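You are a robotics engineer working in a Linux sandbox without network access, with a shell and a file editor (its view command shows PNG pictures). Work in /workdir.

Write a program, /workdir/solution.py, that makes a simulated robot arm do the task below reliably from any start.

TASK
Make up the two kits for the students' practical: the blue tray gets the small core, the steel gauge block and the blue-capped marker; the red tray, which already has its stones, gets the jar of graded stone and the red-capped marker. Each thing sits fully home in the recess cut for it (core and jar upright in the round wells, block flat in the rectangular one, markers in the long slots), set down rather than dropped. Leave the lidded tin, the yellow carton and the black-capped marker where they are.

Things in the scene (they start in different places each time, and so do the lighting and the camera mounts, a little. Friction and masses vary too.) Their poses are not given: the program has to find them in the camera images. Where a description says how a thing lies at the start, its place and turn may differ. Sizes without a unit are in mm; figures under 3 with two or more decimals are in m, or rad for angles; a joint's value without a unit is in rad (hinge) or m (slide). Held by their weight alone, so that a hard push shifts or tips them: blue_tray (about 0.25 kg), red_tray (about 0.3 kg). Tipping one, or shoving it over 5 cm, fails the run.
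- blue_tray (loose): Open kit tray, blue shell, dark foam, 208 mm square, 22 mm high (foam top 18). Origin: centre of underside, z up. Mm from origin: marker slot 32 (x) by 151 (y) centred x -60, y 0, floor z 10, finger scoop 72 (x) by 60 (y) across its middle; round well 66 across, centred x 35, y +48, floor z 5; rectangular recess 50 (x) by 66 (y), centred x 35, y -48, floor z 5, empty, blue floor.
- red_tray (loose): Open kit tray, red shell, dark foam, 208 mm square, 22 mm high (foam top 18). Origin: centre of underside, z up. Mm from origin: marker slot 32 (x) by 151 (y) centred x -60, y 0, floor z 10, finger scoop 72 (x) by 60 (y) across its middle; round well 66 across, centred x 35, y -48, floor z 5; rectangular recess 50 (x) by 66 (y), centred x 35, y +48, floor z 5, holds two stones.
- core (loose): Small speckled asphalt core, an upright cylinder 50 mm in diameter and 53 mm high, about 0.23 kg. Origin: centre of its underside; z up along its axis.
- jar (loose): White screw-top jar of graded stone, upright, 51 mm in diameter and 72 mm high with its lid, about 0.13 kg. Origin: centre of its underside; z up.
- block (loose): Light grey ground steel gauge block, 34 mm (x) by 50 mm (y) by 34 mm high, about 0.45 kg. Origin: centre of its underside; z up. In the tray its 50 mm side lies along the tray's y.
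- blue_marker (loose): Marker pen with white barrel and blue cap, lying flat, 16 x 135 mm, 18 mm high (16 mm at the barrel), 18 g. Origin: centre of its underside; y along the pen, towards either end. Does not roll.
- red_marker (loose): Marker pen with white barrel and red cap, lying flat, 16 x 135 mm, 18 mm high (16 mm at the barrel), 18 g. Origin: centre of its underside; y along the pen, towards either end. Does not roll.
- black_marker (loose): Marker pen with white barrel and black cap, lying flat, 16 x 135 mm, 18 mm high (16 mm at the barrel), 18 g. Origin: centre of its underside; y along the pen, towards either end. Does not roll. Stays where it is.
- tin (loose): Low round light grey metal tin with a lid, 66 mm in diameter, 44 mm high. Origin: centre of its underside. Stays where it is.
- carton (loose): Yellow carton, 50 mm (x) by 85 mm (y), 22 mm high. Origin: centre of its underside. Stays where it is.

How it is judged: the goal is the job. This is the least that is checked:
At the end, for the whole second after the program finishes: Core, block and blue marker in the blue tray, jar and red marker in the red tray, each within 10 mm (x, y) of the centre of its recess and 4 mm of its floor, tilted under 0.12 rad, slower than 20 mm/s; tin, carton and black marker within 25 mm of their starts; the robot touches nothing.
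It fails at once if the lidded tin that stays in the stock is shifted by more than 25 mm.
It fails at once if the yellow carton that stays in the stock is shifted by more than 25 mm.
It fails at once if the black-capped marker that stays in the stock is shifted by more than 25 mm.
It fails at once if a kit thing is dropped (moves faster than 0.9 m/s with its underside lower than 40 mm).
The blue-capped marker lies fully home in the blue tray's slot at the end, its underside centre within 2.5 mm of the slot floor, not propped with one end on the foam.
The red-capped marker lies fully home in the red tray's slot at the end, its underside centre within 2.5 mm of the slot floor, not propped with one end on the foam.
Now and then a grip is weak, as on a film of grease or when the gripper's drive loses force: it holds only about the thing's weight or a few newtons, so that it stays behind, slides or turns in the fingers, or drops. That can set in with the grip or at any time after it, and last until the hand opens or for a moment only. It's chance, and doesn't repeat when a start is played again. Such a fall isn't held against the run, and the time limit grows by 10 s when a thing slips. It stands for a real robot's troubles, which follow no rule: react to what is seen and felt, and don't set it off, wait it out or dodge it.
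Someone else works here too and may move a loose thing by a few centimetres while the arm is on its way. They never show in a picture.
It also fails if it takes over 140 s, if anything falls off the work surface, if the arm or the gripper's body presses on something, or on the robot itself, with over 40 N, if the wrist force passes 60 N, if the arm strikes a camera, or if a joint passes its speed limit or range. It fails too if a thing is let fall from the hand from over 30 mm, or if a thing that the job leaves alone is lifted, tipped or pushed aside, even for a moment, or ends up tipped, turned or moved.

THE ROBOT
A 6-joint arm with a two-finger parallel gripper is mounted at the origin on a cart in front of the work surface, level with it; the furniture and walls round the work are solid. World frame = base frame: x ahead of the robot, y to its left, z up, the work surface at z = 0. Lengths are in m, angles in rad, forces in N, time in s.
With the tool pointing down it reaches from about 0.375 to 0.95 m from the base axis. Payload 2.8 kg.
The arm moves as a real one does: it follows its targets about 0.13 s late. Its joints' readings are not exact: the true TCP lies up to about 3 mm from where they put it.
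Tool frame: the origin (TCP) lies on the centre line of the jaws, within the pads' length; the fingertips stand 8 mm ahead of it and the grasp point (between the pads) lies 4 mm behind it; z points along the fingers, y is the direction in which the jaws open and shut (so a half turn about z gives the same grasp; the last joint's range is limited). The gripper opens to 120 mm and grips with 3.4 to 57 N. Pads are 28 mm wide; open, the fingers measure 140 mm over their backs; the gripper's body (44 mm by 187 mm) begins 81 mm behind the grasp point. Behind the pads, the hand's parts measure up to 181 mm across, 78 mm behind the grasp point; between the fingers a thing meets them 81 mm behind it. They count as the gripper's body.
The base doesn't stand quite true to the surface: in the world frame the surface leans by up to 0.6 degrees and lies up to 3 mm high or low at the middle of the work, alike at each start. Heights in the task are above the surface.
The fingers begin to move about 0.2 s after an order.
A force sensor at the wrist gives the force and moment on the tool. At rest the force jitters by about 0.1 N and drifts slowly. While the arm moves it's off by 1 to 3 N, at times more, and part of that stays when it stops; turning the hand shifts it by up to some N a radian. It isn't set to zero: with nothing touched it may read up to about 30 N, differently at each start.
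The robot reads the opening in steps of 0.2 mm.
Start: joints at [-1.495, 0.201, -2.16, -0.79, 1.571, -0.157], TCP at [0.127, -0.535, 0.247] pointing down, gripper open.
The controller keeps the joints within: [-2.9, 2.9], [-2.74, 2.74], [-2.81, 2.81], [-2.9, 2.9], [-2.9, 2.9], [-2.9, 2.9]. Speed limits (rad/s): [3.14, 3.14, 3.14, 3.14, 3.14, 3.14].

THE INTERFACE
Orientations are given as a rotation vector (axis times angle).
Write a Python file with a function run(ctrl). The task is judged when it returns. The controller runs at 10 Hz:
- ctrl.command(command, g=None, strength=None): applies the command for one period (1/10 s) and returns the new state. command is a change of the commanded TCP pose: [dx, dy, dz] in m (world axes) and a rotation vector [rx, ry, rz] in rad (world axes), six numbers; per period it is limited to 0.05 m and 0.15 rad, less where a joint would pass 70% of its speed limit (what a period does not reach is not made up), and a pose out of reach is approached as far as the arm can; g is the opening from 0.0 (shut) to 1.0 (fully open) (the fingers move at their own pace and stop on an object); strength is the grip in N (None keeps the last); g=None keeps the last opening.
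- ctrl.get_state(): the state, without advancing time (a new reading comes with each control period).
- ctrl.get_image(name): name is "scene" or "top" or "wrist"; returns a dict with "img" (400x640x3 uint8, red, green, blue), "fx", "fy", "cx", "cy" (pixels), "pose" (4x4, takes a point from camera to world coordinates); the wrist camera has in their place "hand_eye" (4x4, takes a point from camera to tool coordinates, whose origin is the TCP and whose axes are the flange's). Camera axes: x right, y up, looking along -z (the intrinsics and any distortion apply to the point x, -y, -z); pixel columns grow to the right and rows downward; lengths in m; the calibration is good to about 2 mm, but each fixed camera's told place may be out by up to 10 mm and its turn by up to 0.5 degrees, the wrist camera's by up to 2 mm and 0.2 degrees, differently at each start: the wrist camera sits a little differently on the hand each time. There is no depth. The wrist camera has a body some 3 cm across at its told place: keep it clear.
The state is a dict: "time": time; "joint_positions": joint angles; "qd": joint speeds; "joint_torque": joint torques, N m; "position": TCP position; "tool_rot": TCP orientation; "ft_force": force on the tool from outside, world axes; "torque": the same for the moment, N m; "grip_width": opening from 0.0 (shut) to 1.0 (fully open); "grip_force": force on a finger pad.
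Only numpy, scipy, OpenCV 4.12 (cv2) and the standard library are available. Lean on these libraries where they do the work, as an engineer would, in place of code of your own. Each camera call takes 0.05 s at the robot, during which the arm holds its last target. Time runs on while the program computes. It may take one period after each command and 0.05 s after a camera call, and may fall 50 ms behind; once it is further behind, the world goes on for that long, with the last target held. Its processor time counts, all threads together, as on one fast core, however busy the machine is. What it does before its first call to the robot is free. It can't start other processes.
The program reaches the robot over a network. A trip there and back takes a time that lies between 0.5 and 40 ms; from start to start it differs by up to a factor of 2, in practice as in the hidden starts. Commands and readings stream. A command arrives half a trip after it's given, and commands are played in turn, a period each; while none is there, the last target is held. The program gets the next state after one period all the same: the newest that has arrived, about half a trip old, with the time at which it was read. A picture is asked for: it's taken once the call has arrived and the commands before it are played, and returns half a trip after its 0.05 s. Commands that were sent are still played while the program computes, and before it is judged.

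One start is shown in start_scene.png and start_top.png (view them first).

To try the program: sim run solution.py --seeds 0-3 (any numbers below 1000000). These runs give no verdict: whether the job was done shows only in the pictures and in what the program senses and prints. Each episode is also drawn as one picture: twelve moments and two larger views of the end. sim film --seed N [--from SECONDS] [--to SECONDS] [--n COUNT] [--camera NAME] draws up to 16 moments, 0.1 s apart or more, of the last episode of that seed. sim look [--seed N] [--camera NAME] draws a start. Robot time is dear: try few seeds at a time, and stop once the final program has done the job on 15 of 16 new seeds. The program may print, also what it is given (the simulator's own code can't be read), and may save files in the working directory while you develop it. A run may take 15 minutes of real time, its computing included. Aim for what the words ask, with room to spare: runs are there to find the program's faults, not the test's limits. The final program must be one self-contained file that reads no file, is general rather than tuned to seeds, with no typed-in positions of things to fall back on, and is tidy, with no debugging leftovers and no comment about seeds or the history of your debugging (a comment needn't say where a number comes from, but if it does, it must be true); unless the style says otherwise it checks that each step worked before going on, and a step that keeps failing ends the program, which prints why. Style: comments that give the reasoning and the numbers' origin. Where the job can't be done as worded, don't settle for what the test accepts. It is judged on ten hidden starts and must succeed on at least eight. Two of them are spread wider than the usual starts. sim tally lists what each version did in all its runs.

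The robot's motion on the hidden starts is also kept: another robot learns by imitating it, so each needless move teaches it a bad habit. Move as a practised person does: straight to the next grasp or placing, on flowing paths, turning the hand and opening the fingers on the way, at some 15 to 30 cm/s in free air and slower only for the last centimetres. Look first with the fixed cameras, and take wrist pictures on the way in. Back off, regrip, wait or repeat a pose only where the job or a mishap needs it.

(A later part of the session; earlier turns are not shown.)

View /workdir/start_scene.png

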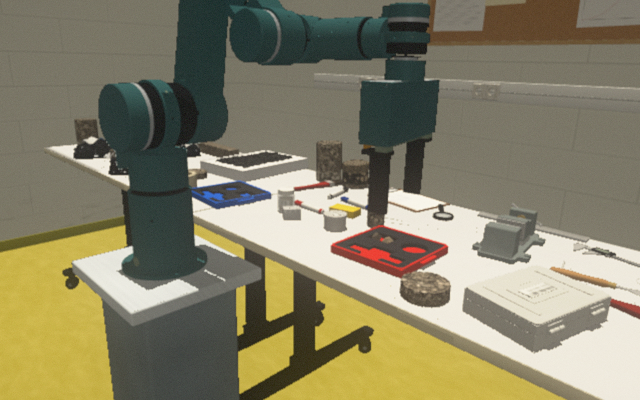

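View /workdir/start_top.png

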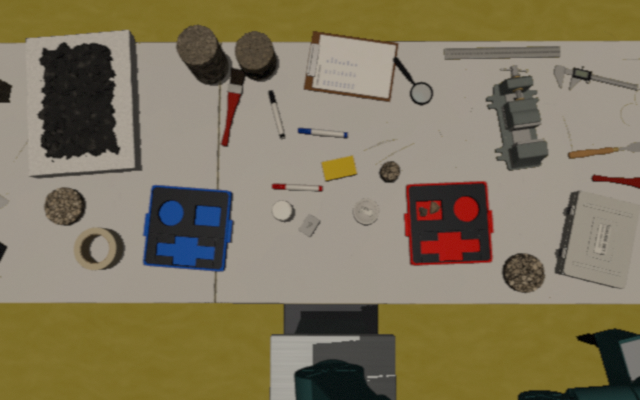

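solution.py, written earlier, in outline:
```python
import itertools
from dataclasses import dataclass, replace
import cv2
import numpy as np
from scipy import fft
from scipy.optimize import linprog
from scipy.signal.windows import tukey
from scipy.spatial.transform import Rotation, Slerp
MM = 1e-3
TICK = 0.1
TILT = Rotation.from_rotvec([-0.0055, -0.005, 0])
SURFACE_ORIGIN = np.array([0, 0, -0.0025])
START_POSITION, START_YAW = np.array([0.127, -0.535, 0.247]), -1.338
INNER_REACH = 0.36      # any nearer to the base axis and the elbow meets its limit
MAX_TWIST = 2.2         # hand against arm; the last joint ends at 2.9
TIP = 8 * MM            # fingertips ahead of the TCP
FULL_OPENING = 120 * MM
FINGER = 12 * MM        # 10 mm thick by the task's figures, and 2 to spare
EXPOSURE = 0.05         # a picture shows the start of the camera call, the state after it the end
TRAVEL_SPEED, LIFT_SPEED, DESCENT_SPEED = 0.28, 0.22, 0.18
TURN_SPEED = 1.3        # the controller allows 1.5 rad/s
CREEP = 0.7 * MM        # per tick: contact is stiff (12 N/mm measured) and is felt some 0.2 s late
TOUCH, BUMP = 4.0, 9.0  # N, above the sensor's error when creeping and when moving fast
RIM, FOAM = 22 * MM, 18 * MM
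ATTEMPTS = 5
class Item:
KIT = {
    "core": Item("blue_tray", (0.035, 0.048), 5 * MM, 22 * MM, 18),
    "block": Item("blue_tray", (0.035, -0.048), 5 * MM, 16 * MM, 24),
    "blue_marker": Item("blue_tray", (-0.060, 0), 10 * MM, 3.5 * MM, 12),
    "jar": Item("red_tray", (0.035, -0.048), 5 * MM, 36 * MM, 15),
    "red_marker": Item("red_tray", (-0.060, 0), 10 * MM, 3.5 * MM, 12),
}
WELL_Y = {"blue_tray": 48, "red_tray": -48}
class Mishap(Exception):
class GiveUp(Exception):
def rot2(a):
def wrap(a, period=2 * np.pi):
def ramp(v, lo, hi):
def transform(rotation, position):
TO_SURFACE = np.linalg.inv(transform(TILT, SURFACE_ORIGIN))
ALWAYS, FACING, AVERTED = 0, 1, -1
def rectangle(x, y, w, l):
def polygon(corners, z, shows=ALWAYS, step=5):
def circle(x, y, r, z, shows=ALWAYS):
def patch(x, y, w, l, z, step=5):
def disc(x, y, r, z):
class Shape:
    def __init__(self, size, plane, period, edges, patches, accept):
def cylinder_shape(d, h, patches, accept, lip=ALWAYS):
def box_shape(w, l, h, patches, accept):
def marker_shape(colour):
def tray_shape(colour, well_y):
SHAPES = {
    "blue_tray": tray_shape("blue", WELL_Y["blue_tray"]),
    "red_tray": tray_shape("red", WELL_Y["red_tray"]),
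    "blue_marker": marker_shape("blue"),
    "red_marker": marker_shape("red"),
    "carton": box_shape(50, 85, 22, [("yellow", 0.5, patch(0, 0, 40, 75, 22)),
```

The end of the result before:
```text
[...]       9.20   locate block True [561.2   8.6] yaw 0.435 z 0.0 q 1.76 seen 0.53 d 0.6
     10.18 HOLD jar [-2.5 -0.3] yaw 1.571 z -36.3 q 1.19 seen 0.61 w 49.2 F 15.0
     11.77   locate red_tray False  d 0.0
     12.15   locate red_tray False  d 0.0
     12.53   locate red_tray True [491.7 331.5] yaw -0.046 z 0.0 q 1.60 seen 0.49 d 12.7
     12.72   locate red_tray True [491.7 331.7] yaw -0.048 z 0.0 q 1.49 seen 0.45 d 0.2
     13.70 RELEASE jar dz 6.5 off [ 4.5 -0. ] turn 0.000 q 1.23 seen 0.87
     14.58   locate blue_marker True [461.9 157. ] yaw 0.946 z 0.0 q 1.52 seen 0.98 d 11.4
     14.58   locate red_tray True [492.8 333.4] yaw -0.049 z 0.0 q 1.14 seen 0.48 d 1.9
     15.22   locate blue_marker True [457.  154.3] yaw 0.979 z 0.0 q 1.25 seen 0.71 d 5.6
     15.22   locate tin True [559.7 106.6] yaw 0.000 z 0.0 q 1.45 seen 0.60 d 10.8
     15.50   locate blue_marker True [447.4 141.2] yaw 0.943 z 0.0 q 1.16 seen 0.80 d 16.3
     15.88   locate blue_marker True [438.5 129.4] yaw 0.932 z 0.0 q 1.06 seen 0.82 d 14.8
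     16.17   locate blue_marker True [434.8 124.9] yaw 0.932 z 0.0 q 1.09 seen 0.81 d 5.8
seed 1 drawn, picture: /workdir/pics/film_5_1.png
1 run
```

```bash
cd /workdir; cat > show.py <<'E'
from solution import *
import pickle,sys
def views(tag):
    L=pickle.load(open(f'data/r{tag}.pkl','rb')); out=[]
    for i,e in enumerate(L):
        if e[0]=='view':
            v=View(L[i-1][2],np.eye(4),0.001); v.matrix,v.eye,v.valid=e[1:4]; out.append((v,e))
    return out
def draw(img,view,s,col):
    e=s.shape.edges
    P=np.c_[s.to_world(e[:,:2]),e[:,2]+s.z]
    for u in view.project(P): cv2.circle(img,tuple(np.rint(u).astype(int)),1,col,-1)
def sheet(ims,cols=3):
    while len(ims)%cols: ims.append(ims[0]*0)
    cv2.imwrite('m.png',np.vstack([np.hstack(ims[i:i+cols]) for i in range(0,len(ims),cols)]))
if __name__=='__main__':
    a,b=float(sys.argv[2]),float(sys.argv[3]); ims=[]
    for v,e in views(sys.argv[1]):
        if a<=e[6]<=b:
            im=v.img[...,::-1].copy()
            cv2.drawContours(im,cv2.findContours(v.valid,cv2.RETR_LIST,cv2.CHAIN_APPROX_SIMPLE)[0],-1,(255,0,255),1)
            for n,xy,yaw,z,q,seen in e[7]: draw(im,v,Thing(ALL[n] if 'ALL' in globals() else SHAPES[n],xy,yaw,z),(0,255,0))
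            cv2.putText(im,'%.2f'%e[6],(5,20),0,0.7,(0,255,255),2); ims.append(im)
    sheet(ims[:15])
E
python3 show.py 218759470 4 17
```

View /workdir/m.png

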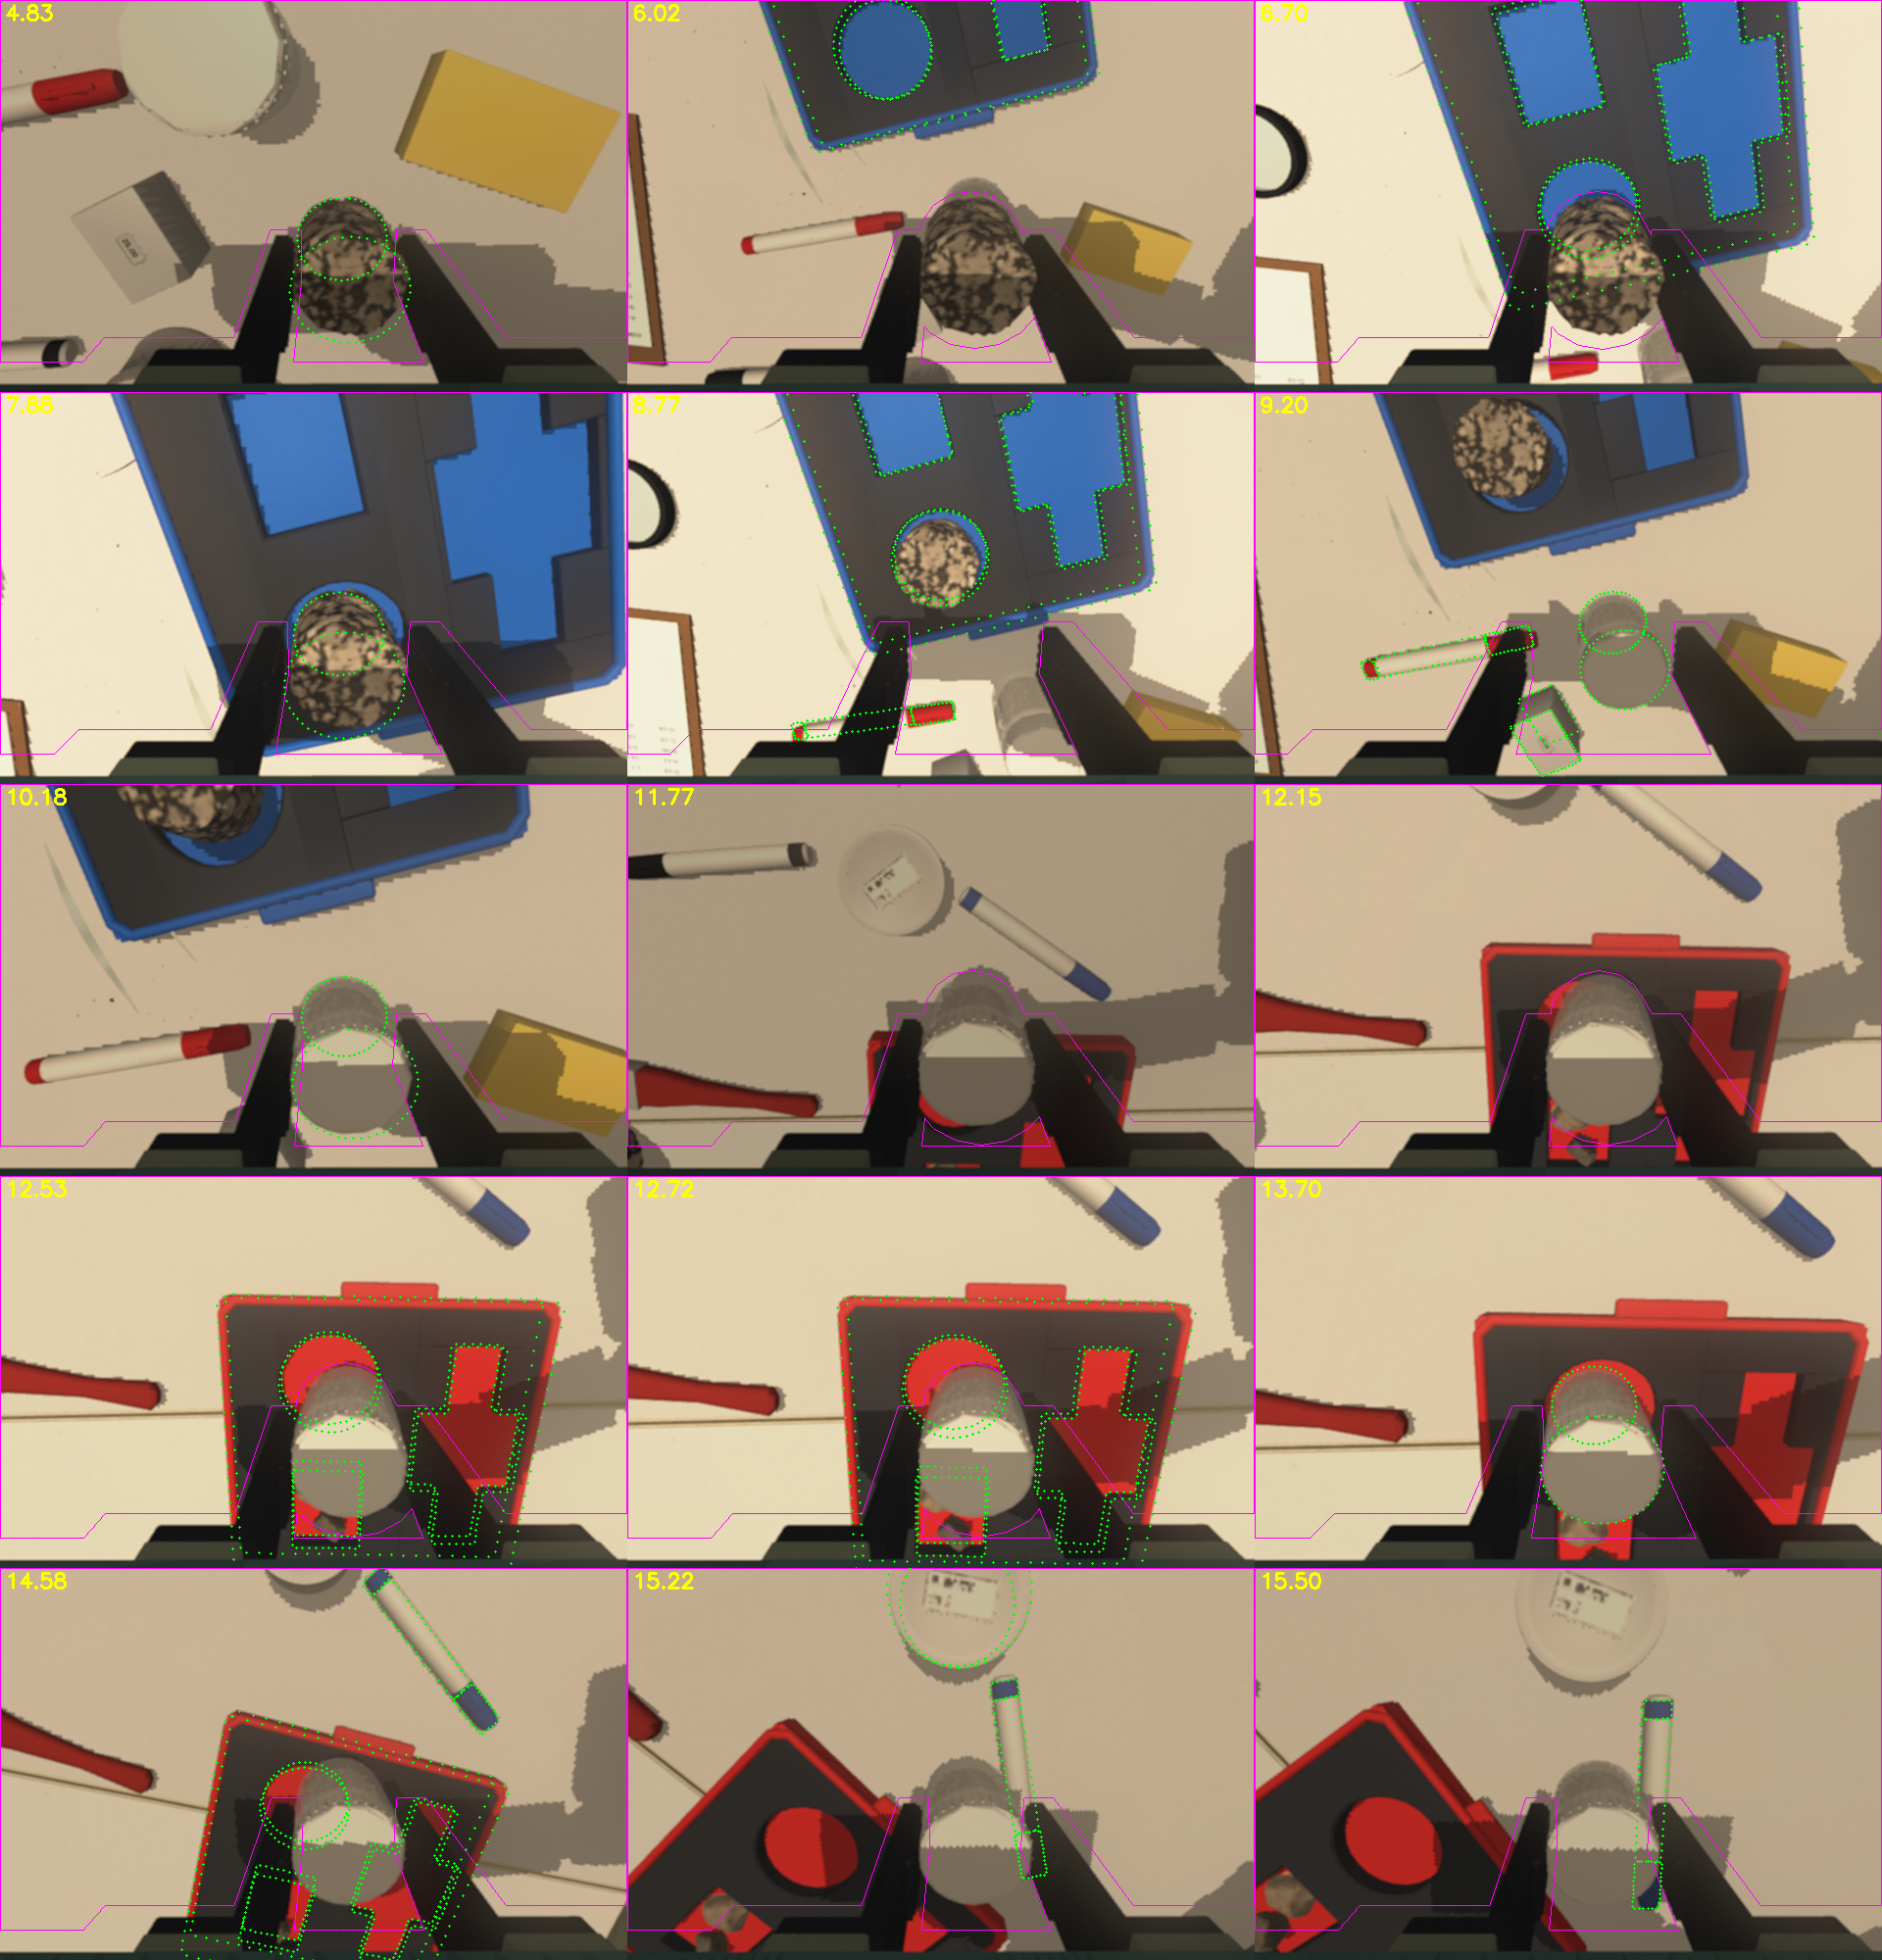

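```bash
cd /workdir; cat > tr.py <<'E'
from solution import *
import pickle,sys
np.set_printoptions(precision=1,suppress=True,linewidth=200,floatmode='fixed')
L=pickle.load(open(f'data/r{sys.argv[1]}.pkl','rb'))
for e in L:
    if e[0] in('cmd','img'):
        s=e[3]
        if float(sys.argv[2])<=s['time']<=float(sys.argv[3]):
            T=TO_SURFACE@transform(Rotation.from_rotvec(s['tool_rot']),s['position']); p=(T[:3,3]+TIP*T[:3,2])*1e3
            print('%.2f'%s['time'],p,'%.2f'%np.arctan2(T[1,0],T[0,0]),'cmd',(e[4][:3]*1e3 if e[0]=='cmd' else 'PIC'),'F',s['ft_force'],'w %.1f g %.1f'%(s['grip_width']*120,s['grip_force']), '%.0f'%(e[2]*120) if e[0]=='cmd' else '', T[:2,2]*1e3)
E
python3 tr.py 218759470 3.3 14
```

```text
3.38 [466.8  14.1  90.2] -1.56 cmd [469.5  11.6  64.0] F [ 1.3 -5.9 -2.2] w 72.1 g 0.0 72 [6.9 2.0]
3.47 [469.3  13.9  77.2] -1.58 cmd PIC F [ 1.4 -4.8 -1.6] w 72.1 g 0.0  [5.0 2.4]
3.57 [468.1  14.1  66.6] -1.59 cmd [467.8  13.1  64.5] F [ 0.3 -4.3 -3.8] w 72.1 g 0.0 72 [-1.9  3.5]
3.65 [469.1  13.6  65.9] -1.60 cmd PIC F [ 0.6 -4.8 -2.6] w 72.1 g 0.0  [2.1 1.4]
3.75 [469.9  13.3  66.3] -1.60 cmd [461.0  19.7  66.2] F [ 1.2 -4.6 -2.5] w 72.1 g 0.0 72 [5.7 0.2]
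3.85 [468.7  14.6  67.1] -1.60 cmd [459.5  21.8  62.4] F [ 1.7 -4.9 -1.9] w 72.1 g 0.0 72 [ 9.1 -1.0]
3.95 [464.0  18.6  65.4] -1.60 cmd [459.5  21.8  50.0] F [ 0.1 -4.9 -1.7] w 72.1 g 0.0 72 [ 7.7 -0.4]
4.05 [462.5  20.3  57.2] -1.60 cmd [459.5  21.8  36.5] F [ 1.1 -4.1 -1.4] w 72.1 g 0.0 72 [ 7.1 -0.3]
4.15 [458.6  21.1  43.4] -1.60 cmd [459.5  21.8  26.9] F [ 1.3 -5.0 -1.6] w 72.1 g 0.0 72 [-0.6  0.8]
4.25 [456.3  21.5  31.2] -1.60 cmd [459.5  21.8  22.5] F [ 0.8 -5.2 -2.6] w 72.1 g 0.0 72 [-5.9  1.6]
4.35 [456.4  21.5  24.0] -1.60 cmd [459.5  21.8  22.0] F [ 0.5 -4.4 -2.1] w 72.1 g 0.0 0 [-6.2  1.7]
4.45 [457.7  21.2  21.8] -1.60 cmd [459.5  21.8  22.0] F [ 0.5 -4.8 -2.1] w 72.1 g 0.0 0 [-3.4  0.5]
4.55 [458.8  21.4  21.8] -1.60 cmd [459.5  21.8  22.0] F [ 0.8 -4.6 -2.0] w 62.3 g 0.0 0 [-0.8  0.2]
4.65 [459.0  21.6  21.7] -1.60 cmd [459.5  21.8  22.0] F [ 0.5 -5.2 -2.3] w 49.8 g 18.0 0 [-0.4 -0.0]
4.75 [459.1  21.6  21.7] -1.60 cmd [459.5  21.8  22.0] F [-0.4 -4.7 -0.4] w 49.8 g 18.0 0 [-0.3 -0.3]
4.83 [459.2  21.6  21.7] -1.60 cmd PIC F [-0.8 -4.8  0.6] w 49.8 g 18.0  [-0.1 -0.3]
4.93 [459.3  21.6  21.7] -1.60 cmd [459.5  21.8  22.6] F [-1.1 -4.7  1.3] w 49.8 g 18.0 0 [ 0.1 -0.4]
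5.03 [459.3  21.6  21.7] -1.60 cmd [459.5  21.8  28.0] F [-0.9 -4.8  1.0] w 49.8 g 18.0 0 [ 0.1 -0.3]
5.13 [459.1  21.6  22.8] -1.60 cmd [459.5  21.8  40.6] F [ 0.6 -4.7 -6.0] w 49.8 g 18.0 0 [-1.9  0.2]
5.23 [462.2  21.2  32.8] -1.60 cmd [459.9  21.1  59.6] F [ 2.0 -3.7 -5.4] w 49.8 g 18.0 0 [ 2.6 -0.3]
5.33 [462.4  21.2  48.3] -1.60 cmd [462.7  15.1  81.1] F [-0.2 -4.7 -5.6] w 49.8 g 18.0 0 [ 1.9 -0.1]
5.43 [464.3  20.0  68.3] -1.60 cmd [469.5   1.2 100.1] F [ 1.0 -3.2 -5.7] w 49.8 g 18.0 0 [3.0 0.7]
5.53 [465.3  11.3  86.9] -1.59 cmd [479.7 -19.8 112.7] F [-0.6 -3.5 -4.4] w 49.8 g 18.0 0 [-2.1  0.7]
5.63 [473.7  -5.4 102.8] -1.59 cmd [491.3 -43.6 118.1] F [ 1.0 -3.5 -3.8] w 49.8 g 18.0 0 [-0.3 -0.2]
5.73 [484.9 -27.1 112.5] -1.59 cmd [502.9 -67.4 118.2] F [ 0.0 -3.7 -4.0] w 49.8 g 18.0 0 [ 1.4 -1.0]
5.83 [496.0 -50.4 116.2] -1.60 cmd [514.4 -91.2 114.2] F [ 0.3 -4.6 -5.7] w 49.8 g 18.0 0 [ 0.9 -1.1]
5.93 [509.8 -74.7 118.2] -1.60 cmd [ 526.0 -115.0  104.5] F [ 1.2 -4.9 -3.7] w 49.8 g 18.0 0 [ 8.9 -4.0]
6.02 [519.2 -94.2 112.9] -1.60 cmd PIC F [ 1.6 -4.1 -4.7] w 49.8 g 18.0  [ 7.6 -3.9]
6.12 [ 524.5 -108.7  106.5] -1.60 cmd [ 538.3 -139.6  105.1] F [ 0.4 -3.5 -4.9] w 49.8 g 18.0 0 [ 2.3 -2.0]
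6.22 [ 531.1 -124.6  104.2] -1.60 cmd [ 553.1 -165.3  107.1] F [-0.6 -3.5 -4.4] w 49.8 g 18.0 0 [-3.0 -0.6]
6.32 [ 545.4 -148.3  106.1] -1.60 cmd [ 564.5 -184.0  103.5] F [ 0.3 -4.8 -5.4] w 49.8 g 18.0 0 [ 0.6 -2.2]
6.42 [ 559.0 -170.5  106.0] -1.60 cmd [ 568.1 -190.8   90.1] F [ 1.6 -5.0 -3.5] w 49.8 g 18.0 0 [ 4.6 -4.5]
6.52 [ 566.1 -183.6   97.6] -1.60 cmd [ 568.5 -191.5   73.7] F [ 1.9 -6.4 -2.8] w 49.8 g 18.0 0 [ 2.5 -3.8]
6.62 [ 565.9 -186.8   80.8] -1.60 cmd [ 568.5 -191.5   57.4] F [ 0.4 -4.6 -5.4] w 49.8 g 18.0 0 [-6.8  1.0]
6.70 [ 566.4 -187.7   67.4] -1.60 cmd PIC F [ 0.2 -6.5 -4.1] w 49.8 g 18.0  [-7.5  1.5]
6.80 [ 564.7 -187.2   55.8] -1.60 cmd [ 568.6 -191.5   42.9] F [-1.0 -3.5 -7.2] w 49.8 g 18.0 0 [-12.6   4.1]
6.90 [ 569.6 -190.5   50.7] -1.60 cmd [ 568.8 -191.5   33.3] F [ 1.9 -5.4 -3.4] w 49.8 g 18.0 0 [ 1.3 -2.9]
7.00 [ 567.9 -190.3   37.8] -1.60 cmd [ 568.8 -191.5   28.5] F [ 0.5 -4.6 -5.6] w 49.8 g 18.0 0 [-3.6  0.8]
7.10 [ 567.5 -190.7   30.0] -1.60 cmd [ 568.8 -191.5   27.3] F [ 0.4 -4.7 -5.2] w 49.8 g 18.0 0 [-4.1  1.2]
7.20 [ 568.3 -191.3   27.5] -1.60 cmd [ 568.8 -191.5   26.6] F [ 0.4 -4.8 -5.0] w 49.8 g 18.0 0 [-1.7  0.3]
7.30 [ 568.8 -191.7   26.9] -1.60 cmd [ 568.8 -191.5   25.9] F [ 0.5 -5.0 -4.9] w 49.8 g 18.0 0 [ 0.1 -0.4]
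7.40 [ 569.4 -192.1   26.8] -1.60 cmd [ 568.8 -191.5   25.2] F [-0.1 -4.4 -0.8] w 49.8 g 18.0 0 [ 2.0 -1.5]
7.50 [ 569.9 -192.4   26.8] -1.60 cmd [ 568.8 -191.5   24.5] F [-1.6 -3.5  4.2] w 49.8 g 18.0 0 [ 3.7 -2.7]
7.60 [ 570.5 -192.8   26.8] -1.60 cmd [ 568.8 -191.5   26.6] F [-2.2 -3.0  7.7] w 49.8 g 18.0 64 [ 5.3 -3.7]
7.70 [ 570.5 -192.8   26.8] -1.60 cmd [ 568.8 -191.5   26.6] F [-1.8 -3.5  6.6] w 49.8 g 18.0 64 [ 5.3 -3.7]
7.80 [ 569.5 -192.1   25.5] -1.60 cmd [ 568.8 -191.5   26.6] F [-0.1 -4.5 -2.3] w 58.2 g 0.0 64 [ 2.6 -1.1]
7.88 [ 570.5 -192.5   26.5] -1.60 cmd PIC F [ 1.5 -4.9 -1.3] w 62.9 g 0.0  [ 5.2 -2.4]
7.98 [ 569.6 -192.1   25.6] -1.60 cmd [ 568.8 -191.5   27.3] F [ 0.5 -4.8 -2.4] w 63.7 g 0.0 64 [ 3.0 -1.4]
8.08 [ 569.7 -192.2   25.8] -1.60 cmd [ 568.8 -191.5   32.7] F [ 1.0 -4.9 -1.4] w 63.7 g 0.0 64 [ 2.3 -1.0]
8.18 [ 569.1 -191.8   28.0] -1.60 cmd [ 568.8 -191.5   44.9] F [ 1.1 -4.7 -3.1] w 63.7 g 0.0 64 [-1.2  0.8]
8.28 [ 570.5 -192.6   38.6] -1.60 cmd [ 568.5 -190.9   61.8] F [ 0.5 -4.5 -2.0] w 63.7 g 0.0 64 [ 2.0 -0.9]
8.38 [ 570.0 -192.4   53.2] -1.60 cmd [ 565.7 -185.4   78.7] F [ 0.7 -4.8 -1.7] w 63.7 g 0.0 64 [ 2.2 -1.0]
8.48 [ 568.4 -191.6   70.5] -1.60 cmd [ 559.3 -172.5   90.9] F [ 1.5 -4.8 -2.6] w 63.7 g 0.0 64 [ 4.9 -2.5]
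8.58 [ 564.1 -184.3   85.7] -1.60 cmd [ 549.6 -153.2   96.3] F [ 1.2 -4.7 -2.0] w 63.7 g 0.0 73 [ 7.5 -3.7]
8.68 [ 556.3 -168.5   94.6] -1.60 cmd [ 538.7 -131.2   97.0] F [ 1.4 -5.3 -1.8] w 63.7 g 0.0 73 [ 6.9 -3.1]
8.77 [ 546.1 -150.7   95.8] -1.60 cmd PIC F [ 0.9 -4.5 -2.1] w 68.8 g 0.0  [-1.4  1.2]
8.92 [ 539.1 -135.7   96.9] -1.60 cmd [ 527.7 -109.3   96.4] F [ 0.6 -5.6 -2.3] w 72.9 g 0.0 73 [-0.7  0.5]
9.02 [ 533.7 -122.0   96.9] -1.60 cmd [518.0 -89.9  91.7] F [ 0.8 -5.7 -2.4] w 73.1 g 0.0 73 [ 2.2 -0.1]
9.12 [ 523.9 -102.4   93.6] -1.60 cmd [511.6 -77.1  81.2] F [ 0.3 -4.6 -1.7] w 73.1 g 0.0 73 [0.8 0.7]
9.20 [519.2 -89.3  91.4] -1.60 cmd PIC F [ 1.4 -3.9  0.1] w 73.1 g 0.0  [ 7.9 -1.3]
9.30 [514.1 -80.7  85.3] -1.60 cmd [508.8 -72.5  66.5] F [-0.1 -3.9 -2.3] w 73.1 g 0.0 73 [ 5.0 -0.5]
9.40 [514.1 -77.3  77.6] -1.60 cmd [508.3 -72.7  51.8] F [ 0.5 -4.4 -1.9] w 73.1 g 0.0 73 [11.5 -2.5]
9.50 [511.7 -75.1  63.0] -1.60 cmd [508.3 -72.7  41.3] F [ 0.7 -4.6 -2.4] w 73.1 g 0.0 73 [ 7.5 -1.2]
9.60 [509.2 -74.2  49.4] -1.60 cmd [508.3 -72.7  36.6] F [ 0.7 -4.1 -2.0] w 73.1 g 0.0 73 [2.7 0.4]
9.70 [507.2 -73.5  40.6] -1.60 cmd [508.3 -72.7  36.0] F [ 1.3 -4.6 -1.9] w 73.1 g 0.0 0 [-0.7  1.5]
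9.80 [506.3 -72.8  36.7] -1.60 cmd [508.3 -72.7  36.0] F [ 0.2 -4.8 -1.7] w 73.1 g 0.0 0 [-2.4  2.1]
9.90 [507.6 -72.8  36.4] -1.60 cmd [508.3 -72.7  36.0] F [ 0.5 -4.9 -1.9] w 63.3 g 0.0 0 [0.2 1.2]
10.00 [508.2 -72.8  36.3] -1.60 cmd [508.3 -72.7  36.0] F [ 0.3 -4.8 -1.5] w 49.2 g 15.0 0 [1.1 0.7]
10.10 [508.5 -72.8  36.3] -1.60 cmd [508.3 -72.7  36.0] F [-0.2 -4.6  0.0] w 49.2 g 15.0 0 [1.8 0.5]
10.18 [508.7 -72.8  36.3] -1.60 cmd PIC F [-0.3 -4.5  1.7] w 49.2 g 15.0  [2.1 0.4]
10.28 [508.8 -72.8  36.3] -1.60 cmd [508.3 -72.7  36.7] F [-0.4 -4.6  2.6] w 49.2 g 15.0 0 [2.4 0.3]
10.38 [508.8 -72.8  36.3] -1.60 cmd [508.3 -72.7  42.0] F [-0.1 -4.4  2.4] w 49.2 g 15.0 0 [2.3 0.0]
10.48 [507.8 -72.8  36.5] -1.60 cmd [508.3 -71.9  54.0] F [ 1.2 -5.0 -4.4] w 49.2 g 15.0 0 [-2.0  0.9]
10.58 [509.6 -72.9  45.8] -1.60 cmd [508.5 -65.2  70.6] F [ 1.4 -4.8 -4.2] w 49.2 g 15.0 0 [-0.7  0.1]
10.68 [511.2 -69.3  60.9] -1.60 cmd [508.8 -49.5  87.3] F [ 0.1 -6.3 -3.5] w 49.2 g 15.0 0 [ 2.8 -1.1]
10.78 [511.9 -58.2  77.6] -1.60 cmd [509.3 -25.9  99.3] F [ 0.8 -4.1 -3.7] w 49.2 g 15.0 0 [ 4.5 -1.5]
10.88 [513.1 -39.0  92.4] -1.60 cmd [509.9   0.9 104.6] F [ 0.3 -5.7 -3.1] w 49.2 g 15.0 0 [ 7.1 -1.6]
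10.98 [513.9 -14.3 101.6] -1.60 cmd [510.4  27.7 105.3] F [ 0.9 -5.5 -2.0] w 49.2 g 15.0 0 [ 8.3 -1.7]
11.08 [513.3  12.5 104.5] -1.60 cmd [511.0  54.4 105.3] F [-0.5 -5.3 -1.3] w 49.2 g 15.0 0 [ 6.4 -0.5]
11.18 [510.1  39.8 103.3] -1.60 cmd [511.5  81.2 105.3] F [ 0.0 -4.5 -3.3] w 49.2 g 15.0 0 [-1.0  0.8]
11.28 [510.4  66.4 104.5] -1.60 cmd [512.1 108.0 105.3] F [ 0.9 -4.3 -3.0] w 49.2 g 15.0 0 [0.3 0.2]
11.38 [512.2  93.1 106.9] -1.60 cmd [512.6 134.7 105.3] F [ 0.9 -5.0 -2.3] w 49.2 g 15.0 0 [5.1 0.6]
11.48 [512.8 119.8 107.1] -1.60 cmd [513.2 161.5 105.3] F [ 0.9 -4.9 -3.3] w 49.0 g 15.3 0 [5.5 0.4]
11.58 [513.1 146.6 106.9] -1.60 cmd [513.7 188.3 105.3] F [ 0.1 -4.6 -3.5] w 49.2 g 15.0 0 [4.6 0.9]
11.68 [513.7 173.4 107.0] -1.60 cmd [514.3 215.0 104.7] F [-0.0 -5.8 -3.6] w 49.2 g 15.0 0 [4.9 1.4]
11.77 [514.1 195.7 106.8] -1.60 cmd PIC F [ 1.2 -4.2 -2.9] w 49.2 g 15.0  [4.8 2.1]
11.87 [514.3 211.7 106.5] -1.60 cmd [514.9 241.8  99.9] F [ 0.0 -5.4 -2.3] w 49.2 g 15.0 0 [5.3 1.3]
11.97 [514.9 228.6 103.0] -1.60 cmd [515.3 265.5  89.2] F [ 1.2 -6.3 -3.0] w 49.2 g 15.0 0 [ 3.8 -0.1]
12.07 [515.8 251.5  95.6] -1.60 cmd [515.7 281.2  74.3] F [ 1.7 -4.1 -2.9] w 49.2 g 15.0 0 [3.2 0.2]
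12.15 [514.0 267.5  83.8] -1.60 cmd PIC F [ 1.1 -3.7 -4.0] w 49.2 g 15.0  [-4.7 -2.1]
12.25 [512.1 277.1  73.7] -1.60 cmd [515.8 287.9  75.2] F [ 0.1 -4.1 -4.5] w 49.2 g 15.0 0 [-10.1  -4.2]
12.35 [514.4 283.1  74.1] -1.60 cmd [515.8 288.7  76.8] F [ 1.3 -4.7 -3.8] w 49.2 g 15.0 0 [-3.8 -2.0]
12.45 [516.5 287.1  76.4] -1.60 cmd [515.8 288.7  69.0] F [ 1.1 -4.6 -2.4] w 49.2 g 15.0 0 [2.7 0.3]
12.53 [516.6 288.1  74.2] -1.60 cmd PIC F [ 0.9 -4.4 -1.9] w 49.2 g 15.0  [2.4 0.3]
12.63 [514.7 287.4  68.5] -1.60 cmd [517.3 287.1  69.5] F [ 0.2 -4.7 -3.7] w 49.2 g 15.0 0 [-3.8 -2.3]
12.72 [515.4 287.6  68.4] -1.60 cmd PIC F [ 0.3 -5.0 -2.8] w 49.2 g 15.0  [-2.0 -1.6]
12.82 [516.5 288.1  69.0] -1.60 cmd [523.2 281.1  71.1] F [ 0.7 -4.6 -3.1] w 49.2 g 15.0 0 [ 0.1 -0.7]
12.92 [519.4 286.5  69.9] -1.60 cmd [524.6 279.7  68.0] F [ 0.7 -4.2 -2.8] w 49.2 g 15.0 0 [2.6 0.5]
13.02 [524.2 283.0  70.4] -1.60 cmd [524.6 279.7  57.6] F [ 1.0 -5.2 -1.7] w 49.2 g 15.0 0 [6.2 1.4]
13.12 [524.0 280.6  62.2] -1.60 cmd [524.6 279.7  48.3] F [ 0.9 -4.2 -2.7] w 49.2 g 15.0 0 [ 0.2 -0.9]
13.22 [523.5 279.7  52.0] -1.60 cmd [524.6 279.7  43.2] F [ 1.7 -5.0 -2.7] w 49.2 g 15.0 0 [-2.3 -1.7]
13.32 [526.3 280.6  47.8] -1.60 cmd [524.6 279.7  41.9] F [ 0.1 -4.3  7.8] w 49.2 g 15.0 0 [6.2 1.3]
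13.42 [529.3 281.7  47.4] -1.60 cmd [524.6 279.7  47.6] F [-3.4 -5.8 19.1] w 49.2 g 14.9 63 [14.7  4.7]
13.52 [529.3 281.6  47.5] -1.60 cmd [524.6 279.7  47.6] F [-2.4 -5.2 16.0] w 49.2 g 14.9 63 [14.7  4.5]
13.62 [525.7 280.2  44.1] -1.60 cmd [524.6 279.7  47.6] F [-0.6 -5.3 -4.4] w 57.6 g 0.0 63 [3.3 0.4]
13.70 [526.6 280.6  45.2] -1.60 cmd PIC F [ 1.5 -4.3 -1.8] w 62.3 g 0.0  [4.6 0.9]
13.80 [525.8 280.2  45.4] -1.60 cmd [524.6 279.7  48.3] F [ 0.7 -4.6 -2.9] w 63.1 g 0.0 38 [ 1.9 -0.0]
13.90 [526.7 280.1  47.4] -1.60 cmd [524.6 279.7  54.4] F [ 1.0 -4.4 -2.3] w 63.1 g 0.0 38 [3.6 0.5]
14.00 [525.8 279.6  51.0] -1.60 cmd [524.6 279.7  67.0] F [ 1.0 -4.8 -2.5] w 53.5 g 0.0 38 [ 1.3 -0.4]
```

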